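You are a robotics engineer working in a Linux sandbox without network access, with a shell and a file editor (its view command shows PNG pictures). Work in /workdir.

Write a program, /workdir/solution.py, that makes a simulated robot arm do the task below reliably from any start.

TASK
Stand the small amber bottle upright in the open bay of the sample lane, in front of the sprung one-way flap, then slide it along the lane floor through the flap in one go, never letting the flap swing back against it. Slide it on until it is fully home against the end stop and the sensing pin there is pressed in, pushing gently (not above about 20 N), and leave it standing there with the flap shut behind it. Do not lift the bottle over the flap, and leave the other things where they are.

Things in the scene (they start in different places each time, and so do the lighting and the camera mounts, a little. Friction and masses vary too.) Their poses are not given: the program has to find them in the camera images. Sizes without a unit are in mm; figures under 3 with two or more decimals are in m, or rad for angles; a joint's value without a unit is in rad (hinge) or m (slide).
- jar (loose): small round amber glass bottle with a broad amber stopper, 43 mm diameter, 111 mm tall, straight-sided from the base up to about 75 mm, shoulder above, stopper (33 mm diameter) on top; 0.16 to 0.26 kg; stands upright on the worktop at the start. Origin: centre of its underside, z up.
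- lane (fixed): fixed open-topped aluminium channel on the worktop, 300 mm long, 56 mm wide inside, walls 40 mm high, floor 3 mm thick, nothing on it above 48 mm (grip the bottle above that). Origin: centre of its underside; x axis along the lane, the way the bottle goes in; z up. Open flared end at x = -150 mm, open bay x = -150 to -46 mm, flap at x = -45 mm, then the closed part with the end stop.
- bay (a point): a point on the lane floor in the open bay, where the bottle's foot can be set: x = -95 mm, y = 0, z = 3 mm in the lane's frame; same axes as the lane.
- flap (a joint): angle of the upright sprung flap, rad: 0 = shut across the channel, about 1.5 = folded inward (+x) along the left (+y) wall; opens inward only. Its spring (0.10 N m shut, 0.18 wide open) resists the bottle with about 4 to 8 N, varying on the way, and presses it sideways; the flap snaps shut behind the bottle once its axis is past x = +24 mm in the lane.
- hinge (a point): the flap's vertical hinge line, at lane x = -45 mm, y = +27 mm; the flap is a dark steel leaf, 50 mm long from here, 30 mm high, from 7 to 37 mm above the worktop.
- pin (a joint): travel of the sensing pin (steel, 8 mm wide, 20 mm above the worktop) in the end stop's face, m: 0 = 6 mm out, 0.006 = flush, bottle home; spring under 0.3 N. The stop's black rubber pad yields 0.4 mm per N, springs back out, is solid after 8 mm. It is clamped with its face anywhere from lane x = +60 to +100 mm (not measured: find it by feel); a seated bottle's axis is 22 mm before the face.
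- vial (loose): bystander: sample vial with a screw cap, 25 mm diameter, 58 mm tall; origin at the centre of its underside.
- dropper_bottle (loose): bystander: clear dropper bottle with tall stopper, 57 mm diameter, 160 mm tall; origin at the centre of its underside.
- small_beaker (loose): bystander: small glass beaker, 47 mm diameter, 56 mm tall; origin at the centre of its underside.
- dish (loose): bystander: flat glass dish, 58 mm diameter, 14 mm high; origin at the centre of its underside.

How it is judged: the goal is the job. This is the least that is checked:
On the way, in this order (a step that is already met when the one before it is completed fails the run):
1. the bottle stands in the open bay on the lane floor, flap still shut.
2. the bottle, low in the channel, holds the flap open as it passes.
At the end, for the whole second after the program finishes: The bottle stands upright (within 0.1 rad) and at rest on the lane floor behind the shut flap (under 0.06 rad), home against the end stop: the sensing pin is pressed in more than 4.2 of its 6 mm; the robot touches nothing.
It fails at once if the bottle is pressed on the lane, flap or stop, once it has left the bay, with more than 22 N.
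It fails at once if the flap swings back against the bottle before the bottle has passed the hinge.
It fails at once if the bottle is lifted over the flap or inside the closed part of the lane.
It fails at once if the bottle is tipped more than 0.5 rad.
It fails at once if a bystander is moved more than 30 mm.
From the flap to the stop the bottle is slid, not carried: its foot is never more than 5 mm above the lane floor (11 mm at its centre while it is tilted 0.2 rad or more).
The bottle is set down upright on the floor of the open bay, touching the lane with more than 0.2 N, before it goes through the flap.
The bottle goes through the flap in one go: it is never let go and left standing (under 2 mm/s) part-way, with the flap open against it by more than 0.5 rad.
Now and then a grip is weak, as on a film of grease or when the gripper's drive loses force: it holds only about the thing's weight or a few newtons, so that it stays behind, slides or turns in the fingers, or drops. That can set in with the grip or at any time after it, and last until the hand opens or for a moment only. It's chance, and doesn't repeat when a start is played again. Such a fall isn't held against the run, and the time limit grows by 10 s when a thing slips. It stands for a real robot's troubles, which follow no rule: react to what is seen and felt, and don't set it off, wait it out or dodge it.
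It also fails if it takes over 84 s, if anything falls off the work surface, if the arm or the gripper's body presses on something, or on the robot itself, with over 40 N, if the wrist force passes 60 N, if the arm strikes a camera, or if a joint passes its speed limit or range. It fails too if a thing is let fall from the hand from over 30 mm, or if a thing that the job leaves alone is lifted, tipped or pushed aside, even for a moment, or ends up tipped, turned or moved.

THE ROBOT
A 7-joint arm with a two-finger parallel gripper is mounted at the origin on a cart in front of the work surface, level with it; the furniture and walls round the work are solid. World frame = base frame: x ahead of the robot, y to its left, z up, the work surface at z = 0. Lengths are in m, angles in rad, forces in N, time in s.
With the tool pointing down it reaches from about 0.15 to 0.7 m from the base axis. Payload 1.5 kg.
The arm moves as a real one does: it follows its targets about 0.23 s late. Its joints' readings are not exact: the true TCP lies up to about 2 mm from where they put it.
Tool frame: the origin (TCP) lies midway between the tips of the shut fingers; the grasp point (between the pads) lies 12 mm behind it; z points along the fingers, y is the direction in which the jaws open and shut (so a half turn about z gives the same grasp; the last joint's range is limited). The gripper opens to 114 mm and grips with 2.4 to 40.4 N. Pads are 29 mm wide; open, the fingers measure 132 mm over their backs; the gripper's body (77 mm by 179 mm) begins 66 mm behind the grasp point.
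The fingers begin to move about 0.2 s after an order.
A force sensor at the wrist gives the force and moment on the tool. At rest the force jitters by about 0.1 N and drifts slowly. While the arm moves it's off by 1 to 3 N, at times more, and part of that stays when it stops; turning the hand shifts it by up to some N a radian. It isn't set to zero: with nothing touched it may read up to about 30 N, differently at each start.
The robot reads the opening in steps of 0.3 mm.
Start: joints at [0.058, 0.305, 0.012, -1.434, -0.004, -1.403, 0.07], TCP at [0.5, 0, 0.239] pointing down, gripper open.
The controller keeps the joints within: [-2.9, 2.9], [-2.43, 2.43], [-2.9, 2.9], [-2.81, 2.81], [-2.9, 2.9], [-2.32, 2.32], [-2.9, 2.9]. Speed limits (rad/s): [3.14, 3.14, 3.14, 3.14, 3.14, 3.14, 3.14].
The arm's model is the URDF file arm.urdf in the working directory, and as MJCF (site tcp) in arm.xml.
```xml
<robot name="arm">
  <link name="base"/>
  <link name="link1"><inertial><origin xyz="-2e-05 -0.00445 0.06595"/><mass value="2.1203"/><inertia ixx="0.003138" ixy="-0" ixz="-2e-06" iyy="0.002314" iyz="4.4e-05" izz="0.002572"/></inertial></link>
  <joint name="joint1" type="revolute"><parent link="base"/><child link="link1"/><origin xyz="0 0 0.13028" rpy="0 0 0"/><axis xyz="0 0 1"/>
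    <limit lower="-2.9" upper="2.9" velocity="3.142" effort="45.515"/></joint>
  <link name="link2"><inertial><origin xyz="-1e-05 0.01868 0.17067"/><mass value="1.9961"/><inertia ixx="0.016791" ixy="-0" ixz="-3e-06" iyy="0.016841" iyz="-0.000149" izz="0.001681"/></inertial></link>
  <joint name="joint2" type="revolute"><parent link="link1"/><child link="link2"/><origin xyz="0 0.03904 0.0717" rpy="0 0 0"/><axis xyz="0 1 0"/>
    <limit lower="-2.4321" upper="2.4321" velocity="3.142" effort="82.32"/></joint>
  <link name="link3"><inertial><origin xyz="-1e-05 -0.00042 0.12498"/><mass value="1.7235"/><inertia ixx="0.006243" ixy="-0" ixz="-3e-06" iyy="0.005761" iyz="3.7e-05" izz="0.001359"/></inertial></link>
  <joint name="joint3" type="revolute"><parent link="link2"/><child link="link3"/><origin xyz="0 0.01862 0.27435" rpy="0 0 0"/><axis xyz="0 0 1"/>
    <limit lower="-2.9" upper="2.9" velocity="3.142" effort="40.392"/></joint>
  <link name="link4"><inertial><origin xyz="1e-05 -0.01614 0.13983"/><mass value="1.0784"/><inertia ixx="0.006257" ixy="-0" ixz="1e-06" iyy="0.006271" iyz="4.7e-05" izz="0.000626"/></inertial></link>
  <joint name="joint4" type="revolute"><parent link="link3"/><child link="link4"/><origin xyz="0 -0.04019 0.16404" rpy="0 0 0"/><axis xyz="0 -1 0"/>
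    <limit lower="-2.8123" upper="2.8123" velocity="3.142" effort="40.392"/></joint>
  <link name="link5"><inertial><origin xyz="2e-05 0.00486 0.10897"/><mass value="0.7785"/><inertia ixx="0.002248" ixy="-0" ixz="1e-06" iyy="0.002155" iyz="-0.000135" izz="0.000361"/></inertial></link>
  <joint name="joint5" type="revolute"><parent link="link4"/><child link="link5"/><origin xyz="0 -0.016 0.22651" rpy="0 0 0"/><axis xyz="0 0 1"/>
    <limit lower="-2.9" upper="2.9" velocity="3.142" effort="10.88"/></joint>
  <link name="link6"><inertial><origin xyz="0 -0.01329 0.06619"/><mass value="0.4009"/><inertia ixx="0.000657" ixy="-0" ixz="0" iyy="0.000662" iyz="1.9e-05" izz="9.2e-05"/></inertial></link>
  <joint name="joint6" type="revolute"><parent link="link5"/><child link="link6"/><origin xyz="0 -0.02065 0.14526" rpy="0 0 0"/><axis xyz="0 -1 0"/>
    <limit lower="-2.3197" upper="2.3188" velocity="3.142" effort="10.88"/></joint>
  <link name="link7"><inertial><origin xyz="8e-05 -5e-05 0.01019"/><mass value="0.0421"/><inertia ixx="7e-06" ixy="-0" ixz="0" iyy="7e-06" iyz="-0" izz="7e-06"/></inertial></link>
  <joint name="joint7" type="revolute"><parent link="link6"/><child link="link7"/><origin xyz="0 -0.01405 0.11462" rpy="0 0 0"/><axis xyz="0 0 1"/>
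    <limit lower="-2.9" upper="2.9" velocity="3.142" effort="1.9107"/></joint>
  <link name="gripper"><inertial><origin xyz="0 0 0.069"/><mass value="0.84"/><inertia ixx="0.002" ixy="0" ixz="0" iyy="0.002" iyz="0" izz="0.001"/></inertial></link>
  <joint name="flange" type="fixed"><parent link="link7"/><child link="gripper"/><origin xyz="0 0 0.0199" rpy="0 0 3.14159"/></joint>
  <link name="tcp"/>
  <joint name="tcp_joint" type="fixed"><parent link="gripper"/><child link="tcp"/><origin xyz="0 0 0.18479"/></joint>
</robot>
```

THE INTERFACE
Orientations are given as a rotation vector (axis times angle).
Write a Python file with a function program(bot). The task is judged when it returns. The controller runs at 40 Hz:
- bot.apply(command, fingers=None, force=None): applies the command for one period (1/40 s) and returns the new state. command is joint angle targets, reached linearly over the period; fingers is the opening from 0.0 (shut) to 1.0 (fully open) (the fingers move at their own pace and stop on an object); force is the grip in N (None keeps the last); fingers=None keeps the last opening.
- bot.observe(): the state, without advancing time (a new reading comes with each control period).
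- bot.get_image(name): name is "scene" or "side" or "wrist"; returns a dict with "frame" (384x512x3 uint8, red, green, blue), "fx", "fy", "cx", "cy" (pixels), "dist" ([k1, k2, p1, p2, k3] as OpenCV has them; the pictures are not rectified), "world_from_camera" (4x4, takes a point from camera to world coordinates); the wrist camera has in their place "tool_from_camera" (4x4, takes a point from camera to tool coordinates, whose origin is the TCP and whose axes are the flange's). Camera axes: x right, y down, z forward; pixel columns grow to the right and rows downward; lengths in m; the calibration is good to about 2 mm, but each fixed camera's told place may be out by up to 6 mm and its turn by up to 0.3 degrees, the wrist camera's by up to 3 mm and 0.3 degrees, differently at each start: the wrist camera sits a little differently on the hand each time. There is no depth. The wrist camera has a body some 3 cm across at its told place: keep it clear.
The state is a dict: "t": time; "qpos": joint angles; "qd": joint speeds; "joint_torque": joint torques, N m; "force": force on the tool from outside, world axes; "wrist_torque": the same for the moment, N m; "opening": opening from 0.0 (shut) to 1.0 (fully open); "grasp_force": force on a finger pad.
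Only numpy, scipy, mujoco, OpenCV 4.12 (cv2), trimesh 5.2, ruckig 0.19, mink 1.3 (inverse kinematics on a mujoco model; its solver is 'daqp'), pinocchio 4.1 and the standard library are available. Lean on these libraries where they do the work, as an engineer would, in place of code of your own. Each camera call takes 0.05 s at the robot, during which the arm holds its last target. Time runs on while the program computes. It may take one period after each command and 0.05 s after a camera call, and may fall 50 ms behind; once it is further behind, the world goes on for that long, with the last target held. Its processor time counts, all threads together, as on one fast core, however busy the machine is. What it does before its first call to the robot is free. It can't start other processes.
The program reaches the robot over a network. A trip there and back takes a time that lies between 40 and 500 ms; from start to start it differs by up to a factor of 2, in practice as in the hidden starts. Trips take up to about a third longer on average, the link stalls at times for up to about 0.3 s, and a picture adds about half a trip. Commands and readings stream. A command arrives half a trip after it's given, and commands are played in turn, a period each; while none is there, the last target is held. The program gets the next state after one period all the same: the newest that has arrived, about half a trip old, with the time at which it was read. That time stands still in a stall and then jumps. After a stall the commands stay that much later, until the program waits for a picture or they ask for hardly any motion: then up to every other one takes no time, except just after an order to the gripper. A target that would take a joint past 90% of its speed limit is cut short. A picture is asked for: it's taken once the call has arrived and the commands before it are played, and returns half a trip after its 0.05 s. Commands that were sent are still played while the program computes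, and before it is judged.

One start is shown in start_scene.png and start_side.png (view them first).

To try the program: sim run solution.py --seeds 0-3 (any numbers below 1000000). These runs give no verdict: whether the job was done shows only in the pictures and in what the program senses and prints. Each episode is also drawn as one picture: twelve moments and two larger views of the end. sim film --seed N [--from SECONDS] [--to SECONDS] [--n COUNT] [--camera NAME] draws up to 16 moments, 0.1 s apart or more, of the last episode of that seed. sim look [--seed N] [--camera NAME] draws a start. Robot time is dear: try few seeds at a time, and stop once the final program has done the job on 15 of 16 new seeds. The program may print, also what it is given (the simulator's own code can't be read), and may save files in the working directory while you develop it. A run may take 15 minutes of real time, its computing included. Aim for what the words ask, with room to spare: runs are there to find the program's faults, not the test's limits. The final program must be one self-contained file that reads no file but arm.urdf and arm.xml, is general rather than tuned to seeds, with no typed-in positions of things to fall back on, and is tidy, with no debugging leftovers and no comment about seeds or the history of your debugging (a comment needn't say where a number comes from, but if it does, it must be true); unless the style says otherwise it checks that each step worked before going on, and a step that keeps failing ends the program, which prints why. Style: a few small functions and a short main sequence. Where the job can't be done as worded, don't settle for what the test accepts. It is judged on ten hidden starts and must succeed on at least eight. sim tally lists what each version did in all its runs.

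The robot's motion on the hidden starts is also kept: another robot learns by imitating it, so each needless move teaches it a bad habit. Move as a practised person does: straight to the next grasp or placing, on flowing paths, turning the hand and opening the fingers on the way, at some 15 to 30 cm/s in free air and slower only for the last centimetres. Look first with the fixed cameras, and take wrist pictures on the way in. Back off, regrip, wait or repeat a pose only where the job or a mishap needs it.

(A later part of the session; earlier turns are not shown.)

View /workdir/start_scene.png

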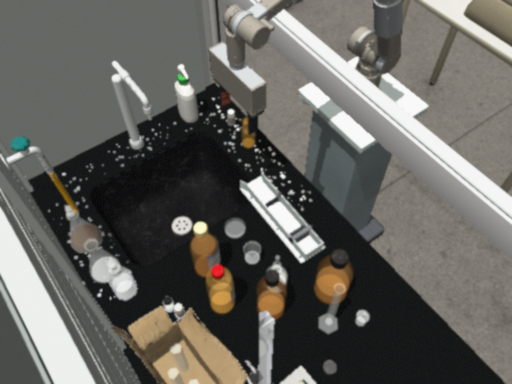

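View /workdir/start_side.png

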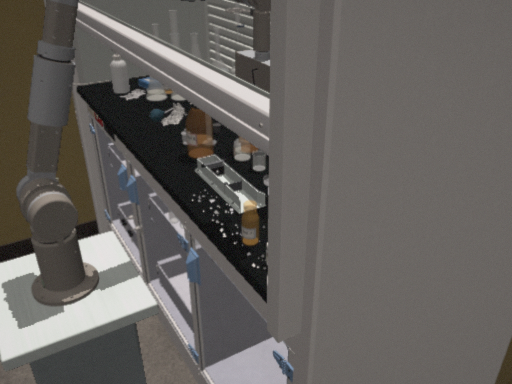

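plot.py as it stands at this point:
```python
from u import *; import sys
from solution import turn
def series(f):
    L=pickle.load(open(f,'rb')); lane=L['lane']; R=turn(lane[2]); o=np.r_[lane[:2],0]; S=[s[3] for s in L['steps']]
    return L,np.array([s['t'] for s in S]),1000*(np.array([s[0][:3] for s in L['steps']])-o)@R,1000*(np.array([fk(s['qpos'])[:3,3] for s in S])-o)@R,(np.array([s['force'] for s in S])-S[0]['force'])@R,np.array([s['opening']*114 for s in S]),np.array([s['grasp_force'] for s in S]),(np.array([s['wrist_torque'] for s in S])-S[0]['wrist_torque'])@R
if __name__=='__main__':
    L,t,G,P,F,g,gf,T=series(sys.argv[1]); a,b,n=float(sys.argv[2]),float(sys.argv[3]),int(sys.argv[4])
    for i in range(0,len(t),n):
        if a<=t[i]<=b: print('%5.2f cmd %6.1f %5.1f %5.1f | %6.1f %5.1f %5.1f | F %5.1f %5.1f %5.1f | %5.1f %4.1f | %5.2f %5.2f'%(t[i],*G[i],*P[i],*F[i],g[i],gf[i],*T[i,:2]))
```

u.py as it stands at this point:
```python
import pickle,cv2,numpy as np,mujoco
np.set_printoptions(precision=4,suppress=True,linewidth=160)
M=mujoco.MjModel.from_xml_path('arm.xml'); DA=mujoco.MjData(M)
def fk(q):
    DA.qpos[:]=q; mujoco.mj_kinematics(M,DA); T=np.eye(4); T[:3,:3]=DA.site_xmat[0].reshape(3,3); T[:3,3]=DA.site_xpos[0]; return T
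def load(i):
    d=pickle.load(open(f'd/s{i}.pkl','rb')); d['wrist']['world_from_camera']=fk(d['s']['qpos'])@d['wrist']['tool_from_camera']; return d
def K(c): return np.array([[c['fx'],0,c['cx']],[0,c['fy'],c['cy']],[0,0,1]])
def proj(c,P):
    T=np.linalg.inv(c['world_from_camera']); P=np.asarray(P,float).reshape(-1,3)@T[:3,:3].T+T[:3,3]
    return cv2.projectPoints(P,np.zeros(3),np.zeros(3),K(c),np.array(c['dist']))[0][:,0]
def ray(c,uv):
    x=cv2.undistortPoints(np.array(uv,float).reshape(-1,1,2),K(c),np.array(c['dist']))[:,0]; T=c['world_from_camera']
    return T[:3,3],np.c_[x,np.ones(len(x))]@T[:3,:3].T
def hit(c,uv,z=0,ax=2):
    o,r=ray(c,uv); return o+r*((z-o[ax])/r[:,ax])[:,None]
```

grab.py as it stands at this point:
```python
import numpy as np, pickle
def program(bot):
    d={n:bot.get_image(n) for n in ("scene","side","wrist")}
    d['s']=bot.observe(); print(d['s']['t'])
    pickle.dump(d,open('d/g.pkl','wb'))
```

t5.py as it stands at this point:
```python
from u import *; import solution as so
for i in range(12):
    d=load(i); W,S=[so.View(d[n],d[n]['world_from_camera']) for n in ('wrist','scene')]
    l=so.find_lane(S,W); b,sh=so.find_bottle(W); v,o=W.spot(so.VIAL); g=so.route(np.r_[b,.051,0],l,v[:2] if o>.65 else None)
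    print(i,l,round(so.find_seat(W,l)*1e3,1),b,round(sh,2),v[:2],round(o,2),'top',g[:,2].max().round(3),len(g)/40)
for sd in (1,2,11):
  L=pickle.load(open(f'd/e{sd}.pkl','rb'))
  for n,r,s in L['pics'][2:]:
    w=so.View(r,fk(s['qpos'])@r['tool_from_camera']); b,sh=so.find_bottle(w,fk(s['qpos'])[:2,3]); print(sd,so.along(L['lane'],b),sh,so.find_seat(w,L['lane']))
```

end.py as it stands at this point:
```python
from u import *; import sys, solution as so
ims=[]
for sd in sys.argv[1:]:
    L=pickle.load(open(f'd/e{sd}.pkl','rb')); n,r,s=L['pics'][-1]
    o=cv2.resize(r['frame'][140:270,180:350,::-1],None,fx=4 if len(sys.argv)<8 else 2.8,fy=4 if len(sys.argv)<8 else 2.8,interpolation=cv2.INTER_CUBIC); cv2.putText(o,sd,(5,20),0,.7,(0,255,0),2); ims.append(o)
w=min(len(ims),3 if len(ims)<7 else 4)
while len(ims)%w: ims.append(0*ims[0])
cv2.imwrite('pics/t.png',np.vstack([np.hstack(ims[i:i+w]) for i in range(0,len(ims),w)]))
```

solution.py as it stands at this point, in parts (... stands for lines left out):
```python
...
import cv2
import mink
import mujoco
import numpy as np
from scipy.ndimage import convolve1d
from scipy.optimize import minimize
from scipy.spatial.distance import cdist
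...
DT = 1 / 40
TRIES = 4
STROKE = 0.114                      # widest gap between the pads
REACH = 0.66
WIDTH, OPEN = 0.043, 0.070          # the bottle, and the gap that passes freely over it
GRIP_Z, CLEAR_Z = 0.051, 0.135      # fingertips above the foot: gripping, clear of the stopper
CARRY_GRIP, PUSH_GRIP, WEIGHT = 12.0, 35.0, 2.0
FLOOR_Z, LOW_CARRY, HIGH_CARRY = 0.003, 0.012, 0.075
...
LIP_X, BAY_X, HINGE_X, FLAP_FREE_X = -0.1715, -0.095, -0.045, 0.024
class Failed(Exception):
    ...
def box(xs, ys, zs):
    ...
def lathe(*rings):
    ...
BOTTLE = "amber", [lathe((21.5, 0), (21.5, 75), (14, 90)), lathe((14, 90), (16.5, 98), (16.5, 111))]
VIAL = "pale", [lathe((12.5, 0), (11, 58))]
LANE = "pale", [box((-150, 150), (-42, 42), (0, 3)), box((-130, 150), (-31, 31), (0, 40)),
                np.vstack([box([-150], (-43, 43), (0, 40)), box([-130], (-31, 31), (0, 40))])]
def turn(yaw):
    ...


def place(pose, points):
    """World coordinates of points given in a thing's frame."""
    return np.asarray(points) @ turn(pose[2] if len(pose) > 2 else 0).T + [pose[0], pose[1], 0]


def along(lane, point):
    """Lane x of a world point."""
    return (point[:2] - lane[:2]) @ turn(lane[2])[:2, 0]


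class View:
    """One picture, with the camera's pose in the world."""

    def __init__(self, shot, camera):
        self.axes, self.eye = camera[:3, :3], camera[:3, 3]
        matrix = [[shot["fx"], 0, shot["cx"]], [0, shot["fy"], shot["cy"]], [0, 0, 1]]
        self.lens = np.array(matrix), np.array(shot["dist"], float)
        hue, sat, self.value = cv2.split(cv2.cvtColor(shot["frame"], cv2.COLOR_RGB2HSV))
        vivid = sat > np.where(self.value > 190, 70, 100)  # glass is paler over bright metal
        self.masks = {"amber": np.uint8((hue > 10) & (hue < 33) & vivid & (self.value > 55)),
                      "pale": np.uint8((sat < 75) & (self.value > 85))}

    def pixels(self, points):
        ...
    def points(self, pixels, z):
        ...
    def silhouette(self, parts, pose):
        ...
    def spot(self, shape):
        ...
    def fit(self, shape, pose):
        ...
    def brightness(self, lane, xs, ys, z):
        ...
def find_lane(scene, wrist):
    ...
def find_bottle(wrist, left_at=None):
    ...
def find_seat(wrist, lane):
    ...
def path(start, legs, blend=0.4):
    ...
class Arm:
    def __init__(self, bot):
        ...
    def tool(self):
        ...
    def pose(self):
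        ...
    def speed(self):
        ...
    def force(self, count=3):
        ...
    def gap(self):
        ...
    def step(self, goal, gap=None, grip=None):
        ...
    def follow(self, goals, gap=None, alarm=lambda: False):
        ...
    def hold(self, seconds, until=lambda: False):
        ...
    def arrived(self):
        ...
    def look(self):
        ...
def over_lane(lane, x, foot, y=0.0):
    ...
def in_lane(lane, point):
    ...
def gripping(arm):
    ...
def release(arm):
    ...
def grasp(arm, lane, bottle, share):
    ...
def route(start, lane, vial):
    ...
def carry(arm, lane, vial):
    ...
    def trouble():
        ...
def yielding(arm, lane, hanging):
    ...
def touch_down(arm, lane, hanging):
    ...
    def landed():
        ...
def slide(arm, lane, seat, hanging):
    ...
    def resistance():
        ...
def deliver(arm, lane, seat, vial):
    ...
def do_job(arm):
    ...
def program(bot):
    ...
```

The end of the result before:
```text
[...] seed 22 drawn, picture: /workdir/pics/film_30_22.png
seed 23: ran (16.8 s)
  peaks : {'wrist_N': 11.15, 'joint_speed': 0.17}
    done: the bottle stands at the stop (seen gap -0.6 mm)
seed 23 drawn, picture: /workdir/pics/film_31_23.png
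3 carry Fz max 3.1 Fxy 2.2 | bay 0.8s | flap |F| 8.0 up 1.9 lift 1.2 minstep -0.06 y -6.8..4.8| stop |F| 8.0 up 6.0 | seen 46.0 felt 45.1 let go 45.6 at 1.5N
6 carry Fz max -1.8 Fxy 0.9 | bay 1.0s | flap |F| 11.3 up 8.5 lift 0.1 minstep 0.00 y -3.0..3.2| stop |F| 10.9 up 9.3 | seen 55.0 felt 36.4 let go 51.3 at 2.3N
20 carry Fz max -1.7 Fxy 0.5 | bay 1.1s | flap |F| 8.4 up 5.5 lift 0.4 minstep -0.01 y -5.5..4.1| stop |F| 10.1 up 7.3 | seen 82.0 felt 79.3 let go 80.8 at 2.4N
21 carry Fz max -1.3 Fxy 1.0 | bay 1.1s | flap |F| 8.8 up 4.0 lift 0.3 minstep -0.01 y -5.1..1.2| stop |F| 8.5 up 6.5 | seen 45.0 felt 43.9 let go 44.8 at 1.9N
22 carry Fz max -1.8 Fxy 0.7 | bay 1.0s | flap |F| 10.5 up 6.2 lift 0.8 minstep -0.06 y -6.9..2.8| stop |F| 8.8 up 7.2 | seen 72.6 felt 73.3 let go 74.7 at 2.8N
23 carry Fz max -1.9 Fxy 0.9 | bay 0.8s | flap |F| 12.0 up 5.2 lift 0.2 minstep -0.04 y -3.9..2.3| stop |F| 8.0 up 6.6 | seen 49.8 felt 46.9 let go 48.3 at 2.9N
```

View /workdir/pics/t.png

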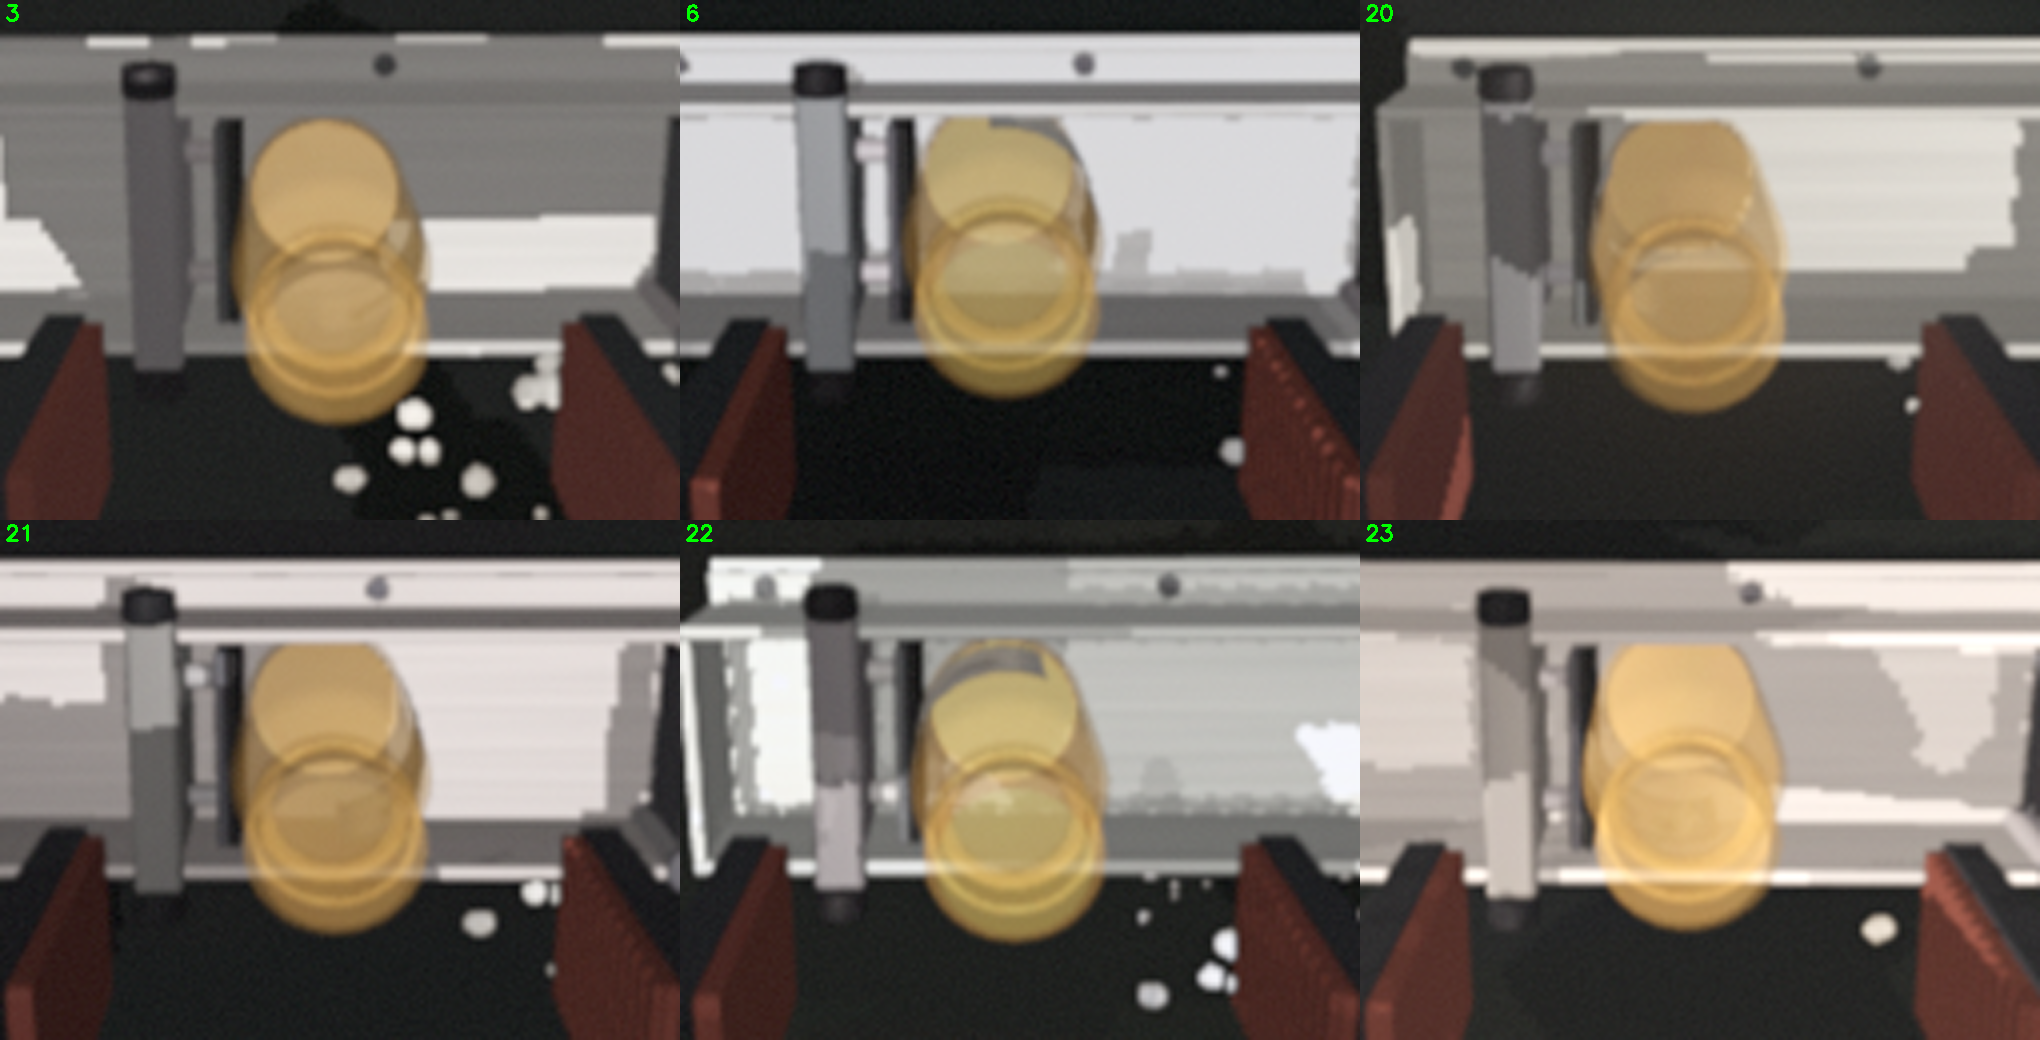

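```bash
cd /workdir; python plot.py d/e6.pkl 8.2 21 8 | cut -c1-86; sed -n '/- the job/,$p' solution.py
```

```text
 8.22 cmd  -72.1  -1.8  54.8 |  -92.9  -0.7  54.6 | F  -1.5   0.5   0.0 |  41.2 35.0 |
 8.42 cmd  -82.0  -0.6  54.7 |  -82.1  -0.7  54.6 | F  -0.5   0.2  -0.1 |  42.2  2.4 |
 8.63 cmd  -75.1  -1.1  54.6 |  -75.5  -1.1  54.6 | F  -0.8   0.5  -0.5 |  42.2  2.4 |
 8.82 cmd  -71.8  -1.5  54.7 |  -73.1  -1.6  54.6 | F   0.0   0.5  -0.4 |  42.2  2.4 |
 9.03 cmd  -71.8  -1.5  54.7 |  -73.2  -1.6  54.5 | F  -0.0   0.5   1.2 |  42.2  2.4 |
 9.22 cmd  -71.8  -1.5  54.7 |  -73.2  -1.7  54.5 | F  -0.3   0.7   0.8 |  42.2  2.4 |
 9.42 cmd  -71.8  -1.5  54.7 |  -72.5  -2.3  54.5 | F  -0.4   0.0  -0.3 |  51.7  0.0 |
 9.62 cmd  -71.8  -1.5  62.5 |  -72.2  -1.6  54.5 | F  -0.3   0.2   0.2 |  69.3  0.0 |
 9.82 cmd  -71.8  -1.5  95.2 |  -72.0  -1.2  54.5 | F  -0.1   0.3   0.0 |  69.9  0.0 |
10.03 cmd  -71.8  -1.5 127.6 |  -72.4  -0.2  55.3 | F   0.1   0.2  -0.7 |  69.9  0.0 |
10.22 cmd  -71.8  -1.5 135.0 |  -71.7  -0.9  74.6 | F  -0.1   0.7   0.3 |  69.9  0.0 |
10.42 cmd  -71.8  -1.5 135.0 |  -71.2  -2.0 104.8 | F   0.3   1.0  -0.2 |  69.9  0.0 |
10.60 cmd  -71.8  -1.5 135.0 |  -71.2  -2.0 125.9 | F  -0.2   0.4   0.4 |  69.9  0.0 |
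10.82 cmd  -71.8  -1.5 135.0 |  -71.6  -1.4 133.2 | F  -0.0   0.3  -0.1 |  69.9  0.0 |
11.03 cmd  -71.8  -1.5 135.0 |  -71.8  -1.3 134.4 | F   0.1   0.7   0.1 |  69.9  0.0 |
11.71 cmd  -72.7  -0.3 135.0 |  -71.8  -1.5 135.0 | F  -0.1   0.3   0.1 |  69.9  0.0 |
11.93 cmd  -73.9   1.3 135.0 |  -71.8  -1.5 135.0 | F  -0.2   0.3   0.1 |  69.9  0.0 |
12.67 cmd  -73.9   1.3 133.5 |  -73.6   0.9 135.2 | F  -0.2   0.3   0.1 |  69.9  0.0 |
12.86 cmd  -74.2   1.7 114.0 |  -73.6   1.2 135.1 | F  -0.1   0.1  -0.1 |  69.9  0.0 |
13.06 cmd  -74.5   2.4  86.0 |  -73.6   1.2 134.8 | F  -0.2  -0.0  -0.3 |  69.9  0.0 |
13.27 cmd  -74.9   3.0  60.5 |  -73.9   0.8 128.1 | F  -0.2   0.7   0.2 |  69.9  0.0 |
13.46 cmd  -75.0   3.1  54.0 |  -74.5   1.5 105.6 | F  -0.0   0.3  -0.2 |  69.9  0.0 |
13.67 cmd  -75.0   3.1  54.0 |  -74.9   2.4  78.0 | F  -0.2   0.1  -0.2 |  69.9  0.0 |
13.87 cmd  -75.0   3.1  54.0 |  -75.0   3.0  60.4 | F  -0.5  -0.1   0.0 |  69.9  0.0 |
14.07 cmd  -75.0   3.1  54.0 |  -75.0   3.0  55.5 | F   0.1   0.4   0.1 |  67.7  0.0 |
14.27 cmd  -75.0   3.1  54.0 |  -74.9   3.0  54.4 | F   0.1   0.4   0.0 |  46.6  0.0 |
14.47 cmd  -74.0  -1.7  54.5 |  -74.3   3.0  54.3 | F   0.5   0.6   0.7 |  41.8 12.0 |
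14.67 cmd  -69.4  -2.0  54.7 |  -74.2   2.9  54.3 | F   0.4   0.5   1.3 |  41.2 35.0 |
14.85 cmd  -63.4  -2.0  55.6 |  -74.2   2.7  54.2 | F   0.9   1.0   5.3 |  41.2 35.0 |
15.07 cmd  -57.4  -2.0  56.0 |  -74.1   2.0  54.3 | F   0.1   2.5   6.7 |  41.2 35.0 |
15.27 cmd  -50.7  -2.0  55.9 |  -73.7   1.7  54.4 | F  -0.5   2.9   5.6 |  41.2 35.0 |
15.47 cmd  -41.1  -2.0  55.5 |  -72.1   0.3  54.4 | F  -2.3   2.6   0.8 |  41.2 35.0 |
15.67 cmd  -31.1  -2.0  53.9 |  -62.9  -1.8  54.4 | F  -3.7   0.5  -2.2 |  41.2 35.0 |
15.87 cmd  -21.1  -2.0  53.9 |  -54.4  -0.9  54.5 | F  -6.6   0.8  -2.2 |  41.2 35.0 |
16.07 cmd  -11.1  -2.0  54.1 |  -46.0  -2.8  54.3 | F  -7.4   0.3  -0.4 |  41.5 35.0 |
16.27 cmd   -1.1  -2.0  54.8 |  -39.6  -2.9  54.3 | F -10.2   0.5   1.5 |  41.5 35.0 |
16.47 cmd    8.9  -2.0  54.9 |  -32.1  -3.0  54.3 | F -10.4   0.7   2.1 |  41.5 35.0 |
16.67 cmd   18.9  -2.0  54.6 |  -19.3  -2.8  54.3 | F  -8.0   0.3   0.6 |  41.2 35.0 |
16.87 cmd   28.9  -2.0  54.1 |   -4.2  -2.6  54.3 | F  -4.6   0.2  -0.6 |  41.2 35.0 |
17.05 cmd   38.9  -2.0  54.0 |    8.6  -2.5  54.3 | F  -4.0   0.1  -1.7 |  41.2 35.0 |
17.27 cmd   47.1  -2.0  54.4 |   30.9   0.9  54.5 | F  -0.2   0.7  -0.7 |  41.2 35.0 |
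17.48 cmd   51.4  -2.0  54.7 |   34.0   0.4  54.5 | F  -0.5   1.9   1.6 |  41.2 35.0 |
17.66 cmd   53.4  -2.0  55.4 |   35.1  -1.3  54.4 | F  -1.7   3.1   2.7 |  41.2 35.0 |
17.88 cmd   55.4  -2.0  55.1 |   37.7  -2.7  54.3 | F  -4.8   3.7   3.9 |  41.2 35.0 |
18.06 cmd   57.4  -2.0  55.2 |   41.0  -2.7  54.3 | F  -4.9   4.1   3.3 |  41.2 35.0 |
18.26 cmd   59.4  -2.0  54.9 |   44.6  -2.7  54.3 | F  -4.2   3.8   2.1 |  41.2 35.0 |
18.46 cmd   61.4  -2.0  54.9 |   46.7  -2.7  54.3 | F  -4.1   3.7   1.7 |  41.2 35.0 |
18.67 cmd   63.4  -2.0  54.8 |   48.9  -2.6  54.3 | F  -4.4   3.8   1.9 |  41.2 35.0 |
18.85 cmd   47.9  -1.6  55.0 |   50.0  -2.6  54.3 | F  -5.1   4.2   2.6 |  41.2 35.0 |
19.07 cmd   49.3  -1.5  55.1 |   51.6  -2.6  54.3 | F  -5.0   4.1   3.1 |  41.2 35.0 |
19.27 cmd   49.6  -1.5  55.3 |   52.1  -2.7  54.3 | F  -5.6   4.1   3.7 |  41.2 35.0 |
19.47 cmd   50.7  -1.1  56.1 |   51.5  -2.6  54.2 | F  -2.5   4.9   6.9 |  41.2 35.0 |
19.67 cmd   50.7  -1.1  56.1 |   51.3  -2.6  54.2 | F  -2.3   3.8   6.3 |  41.2 35.0 |
19.86 cmd   50.7  -1.1  56.1 |   51.3  -2.6  54.3 | F  -2.4   3.4   5.4 |  41.2 35.0 |
20.07 cmd   50.7  -1.1  56.1 |   54.9  -4.6  54.1 | F   1.0   0.3   0.0 |  47.6  0.1 |
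20.15 cmd   50.7  -1.1  59.4 |   56.1  -3.1  54.3 | F   0.8   0.2   0.4 |  56.2  0.0 |
20.45 cmd   50.7  -1.1  87.6 |   52.6  -1.4  55.8 | F   0.4   0.2   0.3 |  69.9  0.0 |
20.67 cmd   50.7  -1.1 122.2 |   50.5  -1.7  56.1 | F   0.0   0.3   0.0 |  69.9  0.0 |
20.87 cmd   50.7  -1.1 134.9 |   47.6   1.0  61.5 | F  -0.5   0.6  -0.3 |  69.9  0.0 |
# ---------------------------------------------------------------- the job

def over_lane(lane, x, foot, y=0.0):
    """Hand pose that holds the bottle's foot at (x, y, foot) in the lane's frame."""
    return np.r_[place(lane, [x, y, GRIP_Z + foot]), lane[2] % np.pi - np.pi / 2]


def in_lane(lane, point):
    x, y = (point[:2] - lane[:2]) @ turn(lane[2])[:2, :2]
    return abs(x) < 0.140 and abs(y) < 0.020


def gripping(arm):
    """Both pads press on the bottle's straight sides."""
    return abs(arm.gap() - WIDTH) < 0.0025 and arm.states[-1]["grasp_force"] > CARRY_GRIP / 2


def release(arm):
    """Let go and rise clear of the stopper, from where the camera sees the whole bottle."""
    arm.step(arm.goal, gap=OPEN)
    if not arm.hold(2.0, lambda: arm.gap() > WIDTH + 0.006):
        raise Failed("the fingers do not open")
    arm.follow(path(arm.goal, [([*arm.goal[:2], CLEAR_Z, arm.goal[3]], 0.18)]))


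def grasp(arm, lane, bottle, share):
    """Grip the standing bottle low on its body."""
    if in_lane(lane, bottle):
        height, yaw = over_lane(lane, 0, FLOOR_Z)[2:]
    else:  # turning with the arm keeps the hand's wide body off what stands behind the bottle
        height, yaw = GRIP_Z, 0.7 * np.arctan2(bottle[1], bottle[0])
    legs = [([*bottle, CLEAR_Z, yaw], 0.25)]
    if share < 0.65:  # partly hidden: look again from above it
        arm.follow(path(arm.goal, legs), gap=OPEN)
        legs, (bottle, share) = [], find_bottle(arm.look(), bottle)
        if share < 0.55:
            raise Failed("the bottle does not look upright")
    arm.follow(path(arm.goal, legs + [([*bottle, height, yaw], 0.14)]), gap=OPEN)
    arm.step(arm.goal, gap=0.0, grip=CARRY_GRIP)
    return arm.hold(2.0, lambda: gripping(arm))


def route(start, lane, vial):
    """Path to the bay. Where there is room it stays low, so that a slip cannot topple the
    bottle, and goes in by the open end; otherwise it goes over the vial and the walls."""
    landing = [(over_lane(lane, BAY_X, FLOOR_Z + 0.0005), 0.012)]
    if vial is not None:
        entry = over_lane(lane, LIP_X - 0.012, LOW_CARRY)
        run_in = [(entry, 0.18), (over_lane(lane, LIP_X + 0.012, LOW_CARRY), 0.04),
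                  (over_lane(lane, BAY_X, FLOOR_Z + 0.003), 0.08)]
        ahead = (entry - start)[:2] / np.linalg.norm((entry - start)[:2])
        aside = np.array([ahead[1], -ahead[0]])
        beside = vial + 0.055 * np.sign(aside @ vial) * aside
        detour = [([*beside + d * ahead, GRIP_Z + LOW_CARRY, start[3]], 0.18) for d in (-0.025, 0.025)]
        flare = place(lane, box([-150], (-43, 43), [0]))[:, :2]
        for way in ([], detour):
            goals = path(start, [(start + [0, 0, LOW_CARRY, 0], 0.04)] + way + run_in + landing)
            if cdist(goals[:, :2], [vial]).min() > 0.046 and cdist(goals[:, :2], flare).min() > 0.029:
                return goals
    return path(start, [(start + [0, 0, HIGH_CARRY, 0], 0.15), (over_lane(lane, BAY_X, HIGH_CARRY), 0.2),
                        (over_lane(lane, BAY_X, FLOOR_Z + 0.005), 0.06)] + landing)


def carry(arm, lane, vial):
    """Take the bottle to the bay. If it slips or snags before the lane, stand it down: False."""
    empty = arm.force(10)

    def trouble():
        hand, force = arm.pose(), arm.force(10) - empty
        weightless = hand[2] > GRIP_Z + LOW_CARRY - 0.002 and force[2] > -0.3
        snagged = np.linalg.norm(force[:2]) > 4
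        return (weightless or snagged or not gripping(arm)) and along(lane, hand) < LIP_X + 0.02

    if arm.follow(route(arm.goal, lane, vial), alarm=trouble):
        return True
    here = arm.pose()
    here[:3] -= max(0.0, along(lane, here) - LIP_X + 0.008) * turn(lane[2])[:, 0]
    legs = [(here, 0.25)]
    if here[2] < GRIP_Z + 2 * LOW_CARRY:
        legs.append(([*here[:2], GRIP_Z + 0.001, here[3]], 0.05))
    arm.follow(path(arm.goal, legs, blend=0.2))
    arm.hold(1.0, arm.arrived)
    return False


def yielding(arm, lane, hanging):
    """Hand pose that gives way until the bottle only leans lightly forward and on the floor.
    It starts from the measured pose, as the servos wind up on any lasting position error."""
    axes = turn(lane[2])
    excess = (arm.force() - hanging) @ axes - [-2.5, 0.0, 1.5]
    give = axes @ (excess * [0.0007, 0.0003, 0.00025])
    return np.r_[arm.pose()[:3] + give, arm.goal[3]]


def touch_down(arm, lane, hanging):
    """Lower the bottle until the bay's floor is felt to take its weight."""
    def landed():
        return (arm.force() - hanging)[2] > 1.2

    down = path(arm.goal, [(over_lane(lane, BAY_X, FLOOR_Z - 0.003), 0.0012)], blend=0.1)
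    return (not arm.follow(down, alarm=landed) or arm.hold(0.8, landed)) and gripping(arm)


def slide(arm, lane, seat, hanging):
    """Push on without a pause until the stop is felt (True) or the grip fails (False), then
    ease off. Inside the open flap a weak grip is kept for as long as it still pushes."""
    def resistance():
        return (hanging - arm.force()) @ turn(lane[2])[:, 0]

    x, floor, speed = along(lane, arm.goal), arm.pose()[2], 0.0
    arm.step(arm.goal, gap=0.0, grip=PUSH_GRIP)
    while True:
        at, force = along(lane, arm.pose()), resistance()
        through = at > FLAP_FREE_X + 0.008
        home = through and force > (4.5 if at > seat - 0.008 else 8) and arm.speed() < 0.008
        slipped = not gripping(arm) and (at < HINGE_X or through or arm.gap() > WIDTH + 0.008)
        if home or slipped or force > 18 or x > 0.135:
            break
        pace = 0.03 if x < HINGE_X - 0.010 else 0.05 if x < seat - 0.016 else 0.01
        speed += np.clip(pace - speed, -0.1 * DT, 0.1 * DT)
        x += speed * DT
        y = np.interp(x, (BAY_X, BAY_X + 0.025), (0.0, -0.002))  # more leverage away from the hinge
        height = np.clip(yielding(arm, lane, hanging)[2], floor - 0.002, floor + 0.002)
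        arm.step(over_lane(lane, x, height - GRIP_Z, y))
    # Arm and rubber pad are both sprung: unload them, or letting go flings the bottle back.
    for _ in range(round(3 / DT)):
        arm.step(arm.goal + np.clip(yielding(arm, lane, hanging) - arm.goal, -0.1 * DT, 0.1 * DT))
        if resistance() < 4 and arm.speed() < 0.004:
            break
    if not (home or slipped):
        raise Failed(f"no end stop felt: {force:.0f} N against the bottle at lane x = {at:.3f} m")
    return not slipped


def deliver(arm, lane, seat, vial):
    """Bring the gripped bottle home from wherever it stands."""
    if in_lane(lane, arm.goal):
        return slide(arm, lane, seat, hanging=arm.force(10) - [0, 0, WEIGHT])
    if not carry(arm, lane, vial):
        return False
    hanging = arm.force(12)
    return touch_down(arm, lane, hanging) and slide(arm, lane, seat, hanging)


def do_job(arm):
    shot = arm.bot.get_image("scene")
    scene, wrist = View(shot, shot["world_from_camera"]), arm.look()
    lane = find_lane(scene, wrist)
    seat = min(find_seat(wrist, lane), 0.078)
    bottle, share = find_bottle(wrist)
    vial, overlap = wrist.spot(VIAL)
    vial = vial[:2] if overlap > 0.55 else None

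    for _ in range(TRIES):
        home = grasp(arm, lane, bottle, share) and deliver(arm, lane, seat, vial)
        release(arm)
        wrist = arm.look()
        bottle, share = find_bottle(wrist, arm.goal[:2])
        if home and (gap := find_seat(wrist, lane) - along(lane, bottle)) < 0.0012:
            print(f"done: the bottle stands at the stop (seen gap {1000 * gap:.1f} mm)")
            return
        print("the bottle is short of the stop" if home else "the grip did not hold")
    raise Failed(f"the bottle is not home after {TRIES} grips")


def program(bot):
    try:
        do_job(Arm(bot))
    except Failed as reason:
        print("stopped:", reason)
```

```bash
cd /workdir; python - <<'E'
s=open('solution.py').read()
def R(a,b):
    global s
    assert a in s,a
    s=s.replace(a,b)
R('''def along(lane, point):
    """Lane x of a world point."""
    return (point[:2] - lane[:2]) @ turn(lane[2])[:2, 0]
''','''def along(lane, point):
    return (point[:2] - lane[:2]) @ turn(lane[2])[:2, 0]


def across(lane, point):
    return (point[:2] - lane[:2]) @ turn(lane[2])[:2, 1]
''')
R('''    x, y = (point[:2] - lane[:2]) @ turn(lane[2])[:2, :2]
    return abs(x) < 0.140 and abs(y) < 0.020''','''    return abs(along(lane, point)) < 0.140 and abs(across(lane, point)) < 0.020''')
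R("abs(arm.gap() - WIDTH) < 0.0025 and","-0.004 < arm.gap() - WIDTH < 0.0025 and")
R('''    if share < 0.65:  # partly hidden: look again from above it''','''    if share < 0.65 and np.linalg.norm(arm.goal[:2] - bottle) > 0.02:  # partly hidden from here''')
R('''        if share < 0.55:
            raise Failed("the bottle does not look upright")''','''    if share < 0.5:
        raise Failed("the bottle does not look upright")''')
R("sat > np.where(self.value > 190, 70, 100)","sat > np.interp(self.value, (170, 220), (100, 55))")
a=s.index('def slide('); b=s.index('def deliver(')
s=s[:a]+'''def ease_off(arm, lane, hanging):
    """Arm and rubber pad are both sprung: unload them, or letting go flings the bottle back."""
    for _ in range(round(3 / DT)):
        arm.step(arm.goal + np.clip(yielding(arm, lane, hanging) - arm.goal, -0.1 * DT, 0.1 * DT))
        if load(arm, lane, hanging)[0] > -4 and arm.speed() < 0.004:
            return


def slide(arm, lane, seat, hanging):
    """Push on without a pause until the stop is felt (True) or the grip fails (False).
    Inside the open flap a weak grip is kept for as long as it still pushes."""
    x, y, floor, speed = along(lane, arm.goal), across(lane, arm.goal), arm.pose()[2], 0.0
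    arm.step(arm.goal, gap=0.0, grip=PUSH_GRIP)
    while True:
        at, force = along(lane, arm.pose()), load(arm, lane, hanging)
        through = at > FLAP_FREE_X + 0.008
        home = through and -force[0] > (4.5 if at > seat - 0.008 else 8) and arm.speed() < 0.0065
        slipped = not gripping(arm) and (at < HINGE_X or through or arm.gap() > WIDTH + 0.008)
        if home or slipped or -force[0] > 18 or x > 0.135:
            break
        pace = 0.03 if x < HINGE_X - 0.010 else 0.05 if x < seat - 0.016 else 0.01
        speed += np.clip(pace - speed, -0.1 * DT, 0.1 * DT)
        x += speed * DT
        # Bear away from the hinge, for leverage on the flap, unless the other wall pushes back.
        y = np.clip(y + 0.001 * (force[1] - 1.5) * DT, -0.002, 0.004)
        height = np.clip(yielding(arm, lane, hanging)[2], floor - 0.002, floor + 0.002)
        arm.step(over_lane(lane, x, height - GRIP_Z, y))
    ease_off(arm, lane, hanging)
    if not (home or slipped):
        raise Failed(f"no end stop felt: {-force[0]:.0f} N on the bottle at lane x = {at:.3f} m")
    return not slipped


'''+s[b:]
R('''def yielding(''','''def load(arm, lane, hanging):
    """Contact force on the bottle in the lane's axes; hanging is the reading without contact."""
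    return (arm.force() - hanging) @ turn(lane[2])


def yielding(''')
R('''    axes = turn(lane[2])
    excess = (arm.force() - hanging) @ axes - [-2.5, 0.0, 1.5]
    give = axes @''','''    excess = load(arm, lane, hanging) - [-2.5, 0.0, 1.5]
    give = turn(lane[2]) @''')
R("(arm.force() - hanging)[2] > 1.2","load(arm, lane, hanging)[2] > 1.2")
R("if home and (gap","if home and share > 0.5 and (gap")
R("so that a slip cannot topple the\n    bottle, and goes","so that a slipping bottle has\n    little to fall, and goes")
R("goes in by the open end; otherwise it goes over the vial and the walls.","goes in by the open end; otherwise over the vial and the walls.")
open('solution.py','w').write(s)
E
python t5.py | head -12 | cut -c1-75; python - <<'E'
from u import *; import solution as so
for sd in (1,2,3,4,5,6,7,8,9,10,20,21,22,23):
  L=pickle.load(open(f'd/e{sd}.pkl','rb')); o=[]
  for n,r,s in L['pics'][2:]:
    p=fk(s['qpos'])[:2,3]; w=so.View(r,fk(s['qpos'])@r['tool_from_camera']); b,sh=so.find_bottle(w,p); o.append('(%.2f dy %.1f gap %.1f)'%(sh,1e3*(so.across(L['lane'],b)-so.across(L['lane'],p)),1e3*(so.find_seat(w,L['lane'])-so.along(L['lane'],b))))
  print(sd,*o)
E
```

```text
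0 [0.4572 0.2283 1.619 ] 69.6 [ 0.4448 -0.0771] 0.81 [ 0.4295 -0.1771] 0.75
1 [0.5043 0.1942 1.7265] 56.6 [ 0.4326 -0.2049] 0.91 [ 0.4218 -0.0455] 0.89
2 [0.4624 0.2111 1.4058] 42.2 [ 0.4289 -0.0524] 0.8 [ 0.4192 -0.1859] 0.74 
3 [0.487  0.1779 1.5474] 46.2 [ 0.4301 -0.0549] 0.9 [ 0.4387 -0.2096] 0.75 
4 [0.4631 0.2127 1.7163] 46.0 [ 0.4491 -0.1844] 0.88 [ 0.4282 -0.0498] 0.67
5 [0.4757 0.1719 1.5135] 42.2 [ 0.4332 -0.0403] 0.83 [ 0.4216 -0.1841] 0.26
6 [0.4766 0.2393 1.6503] 55.0 [ 0.4133 -0.04  ] 0.82 [ 0.4363 -0.2107] 0.74
7 [0.4686 0.1912 1.3194] 73.0 [ 0.4435 -0.1894] 0.81 [ 0.4197 -0.0607] 0.86
8 [0.4981 0.2311 1.526 ] 55.0 [ 0.4196 -0.0701] 0.83 [ 0.4148 -0.1919] 0.73
9 [0.4995 0.2149 1.7398] 80.4 [ 0.4152 -0.0467] 0.74 [ 0.4154 -0.1969] 0.67
10 [0.4646 0.2086 1.6588] 73.6 [ 0.43   -0.1668] 0.69 [ 0.4309 -0.0504] 0.7
11 [0.4586 0.1777 1.3488] 45.2 [ 0.4479 -0.1845] 0.9 [ 0.4343 -0.0706] 0.92
1 (0.87 dy -1.8 gap -0.7)
2 (0.83 dy 2.0 gap -0.7) (0.83 dy 0.5 gap -0.4)
3 (0.90 dy 18.0 gap 229.9) (0.87 dy 2.9 gap -1.0)
4 (0.81 dy -6.9 gap 196.6) (0.67 dy 4.6 gap -0.3)
5 (0.80 dy 0.9 gap -0.2)
6 (0.72 dy 2.9 gap 127.7) (0.72 dy 2.8 gap 126.8) (0.67 dy -2.9 gap 0.1)
7 (0.85 dy 0.6 gap -0.8)
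8 (0.84 dy 4.1 gap 7.2) (0.85 dy 0.4 gap -0.3)
9 (0.70 dy 3.0 gap -0.4)
10 (0.85 dy 2.3 gap -0.1)
20 (0.84 dy -0.0 gap -0.7)
21 (0.84 dy 0.7 gap -1.0)
22 (0.81 dy 1.7 gap 393.2) (0.77 dy 2.7 gap -0.7)
23 (0.90 dy -0.4 gap -0.6)
```

```bash
cd /workdir; sed -i 's/(hue < 33)/(hue < 38)/' solution.py; python t5.py | head -12 | cut -c1-60 | tail -7
cat > ends.py <<'E'
import cv2,glob,sys,os,numpy as np
ims=[]
for sd in range(int(sys.argv[1]),int(sys.argv[2])+1):
    f=max(glob.glob(f'pics/film_*_{sd}.png'),key=os.path.getmtime); o=cv2.resize(cv2.imread(f)[835:975,225:475],None,fx=2,fy=2,interpolation=cv2.INTER_CUBIC); cv2.putText(o,str(sd),(5,20),0,.7,(0,255,0),2); ims.append(o)
while len(ims)%4: ims.append(0*ims[0])
cv2.imwrite('pics/t.png',np.vstack([np.hstack(ims[i:i+4]) for i in range(0,len(ims),4)]))
E
for r in 100-103 104-107; do sim run solution.py --seeds $r | grep -v printed: | sed 's/(forces smoothed.*limit)//'; done; python ends.py 100 107
```

View /workdir/pics/t.png

```text
5 [0.4757 0.1719 1.5135] 42.2 [ 0.4332 -0.0403] 0.83 [ 0.421
6 [0.4766 0.2393 1.6503] 55.0 [ 0.4133 -0.04  ] 0.82 [ 0.436
7 [0.4686 0.1912 1.3194] 73.0 [ 0.4435 -0.1894] 0.81 [ 0.419
8 [0.4981 0.2311 1.526 ] 55.0 [ 0.4196 -0.0701] 0.83 [ 0.414
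9 [0.4995 0.2149 1.7398] 80.4 [ 0.4152 -0.0467] 0.74 [ 0.415
10 [0.4646 0.2086 1.6588] 73.6 [ 0.43   -0.1668] 0.69 [ 0.43
11 [0.4586 0.1777 1.3488] 45.2 [ 0.4479 -0.1845] 0.9 [ 0.434
seed 100: ran (18.53 s, 0.05 s of it while the program computed)
  peaks : {'wrist_N': 7.75, 'joint_speed': 0.19}
    done: the bottle stands at the stop (seen gap -1.9 mm)
seed 101: ran (16.76 s)
  peaks : {'wrist_N': 8.15, 'joint_speed': 0.18}
    done: the bottle stands at the stop (seen gap -0.3 mm)
seed 102: ran (18.01 s)
  peaks : {'wrist_N': 8.05, 'joint_speed': 0.21}
    done: the bottle stands at the stop (seen gap -1.4 mm)
seed 103: ran (18.97 s, 0.06 s of it while the program computed)
  peaks : {'wrist_N': 11.1, 'joint_speed': 0.14}
    done: the bottle stands at the stop (seen gap -0.3 mm)
seed 100 drawn, picture: /workdir/pics/film_35_100.png
seed 101 drawn, picture: /workdir/pics/film_35_101.png
seed 102 drawn, picture: /workdir/pics/film_35_102.png
seed 103 drawn, picture: /workdir/pics/film_35_103.png
4 run
seed 104: ran (15.75 s)
  peaks : {'wrist_N': 9.16, 'joint_speed': 0.22}
    done: the bottle stands at the stop (seen gap -1.1 mm)
seed 105: ran (19.19 s, 0.05 s of it while the program computed)
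  peaks : {'wrist_N': 8.79, 'joint_speed': 0.13}
    done: the bottle stands at the stop (seen gap -0.4 mm)
seed 106: ran (19.12 s, 0.05 s of it while the program computed)
  peaks : {'wrist_N': 13.55, 'joint_speed': 0.37}
    done: the bottle stands at the stop (seen gap -43.3 mm)
seed 107: ran (16.71 s, 0.05 s of it while the program computed)
  peaks : {'wrist_N': 8.34, 'joint_speed': 0.22}
    done: the bottle stands at the stop (seen gap -0.2 mm)
seed 104 drawn, picture: /workdir/pics/film_39_104.png
seed 105 drawn, picture: /workdir/pics/film_39_105.png
seed 106 drawn, picture: /workdir/pics/film_39_106.png
seed 107 drawn, picture: /workdir/pics/film_39_107.png
4 run
```

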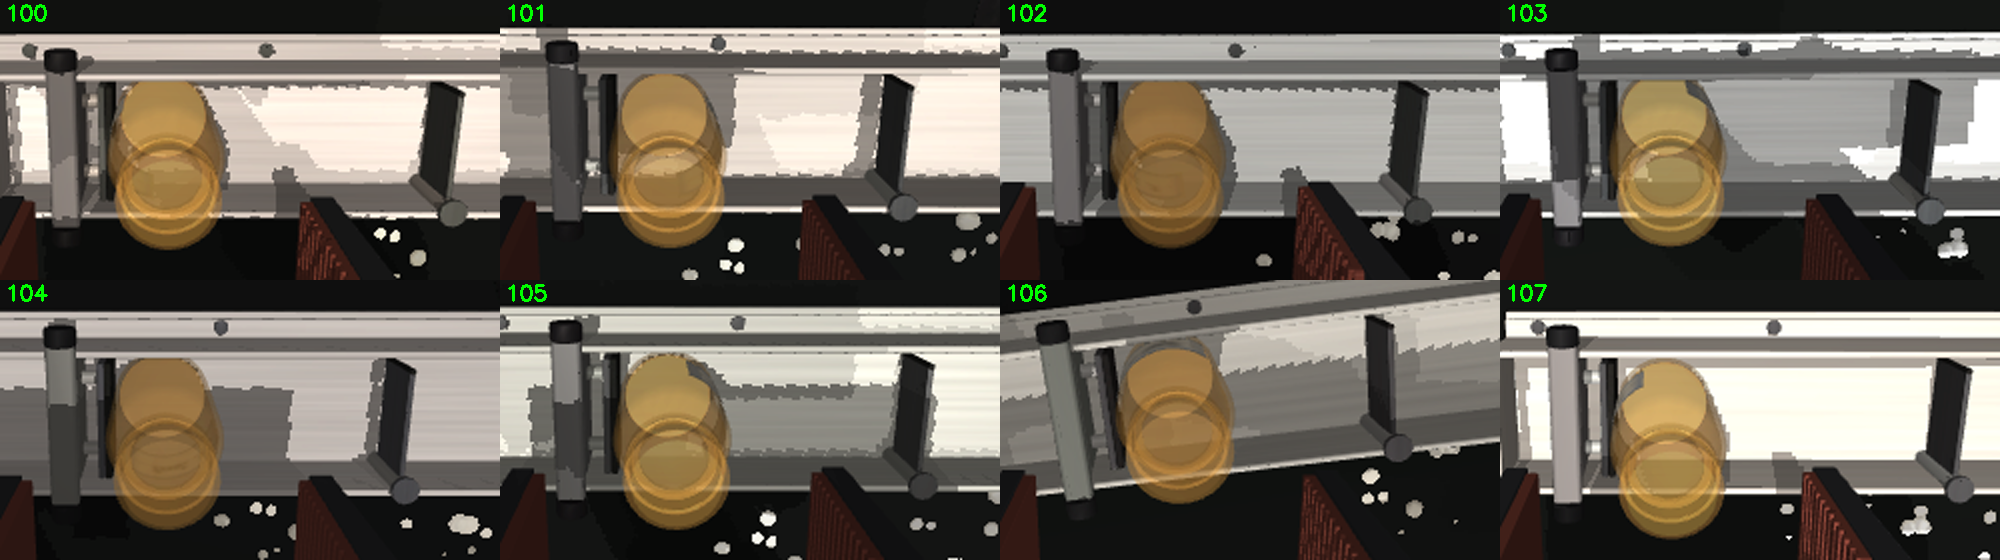

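```bash
cd /workdir; sim run grab.py --seeds 106 | head -1; mv d/g.pkl d/s106.pkl; python - <<'E'
from u import *; import solution as so
d=load(106); W,S=[so.View(d[n],d[n]['world_from_camera']) for n in ('wrist','scene')]
print(S.spot(so.LANE),W.spot(so.LANE)); l=so.find_lane(S,W); print(l,W.fit(so.LANE,l))
rows=[]
for V,n in ((W,'wrist'),(S,'scene')):
    o=d[n]['frame'][:,:,::-1].copy(); o[cv2.Canny(V.silhouette(so.LANE[1],l),100,200)>0]=(0,0,255); rows.append(np.hstack([o,np.dstack([V.masks['pale']*255]*3)]))
cv2.imwrite('pics/t.png',cv2.resize(np.vstack(rows),None,fx=1.5,fy=1.5))
E
```

View /workdir/pics/t.png

```text
seed 106: ran (2.84 s)
(array([0.4887, 0.2422, 1.4608]), np.float64(0.7947508109702153)) (array([0.3392, 0.3182, 1.7513]), np.float64(0.49401993355481727))
[0.464  0.1913 1.3565] (array([0.4637, 0.1905, 1.3574]), 0.9807247494217425)
```

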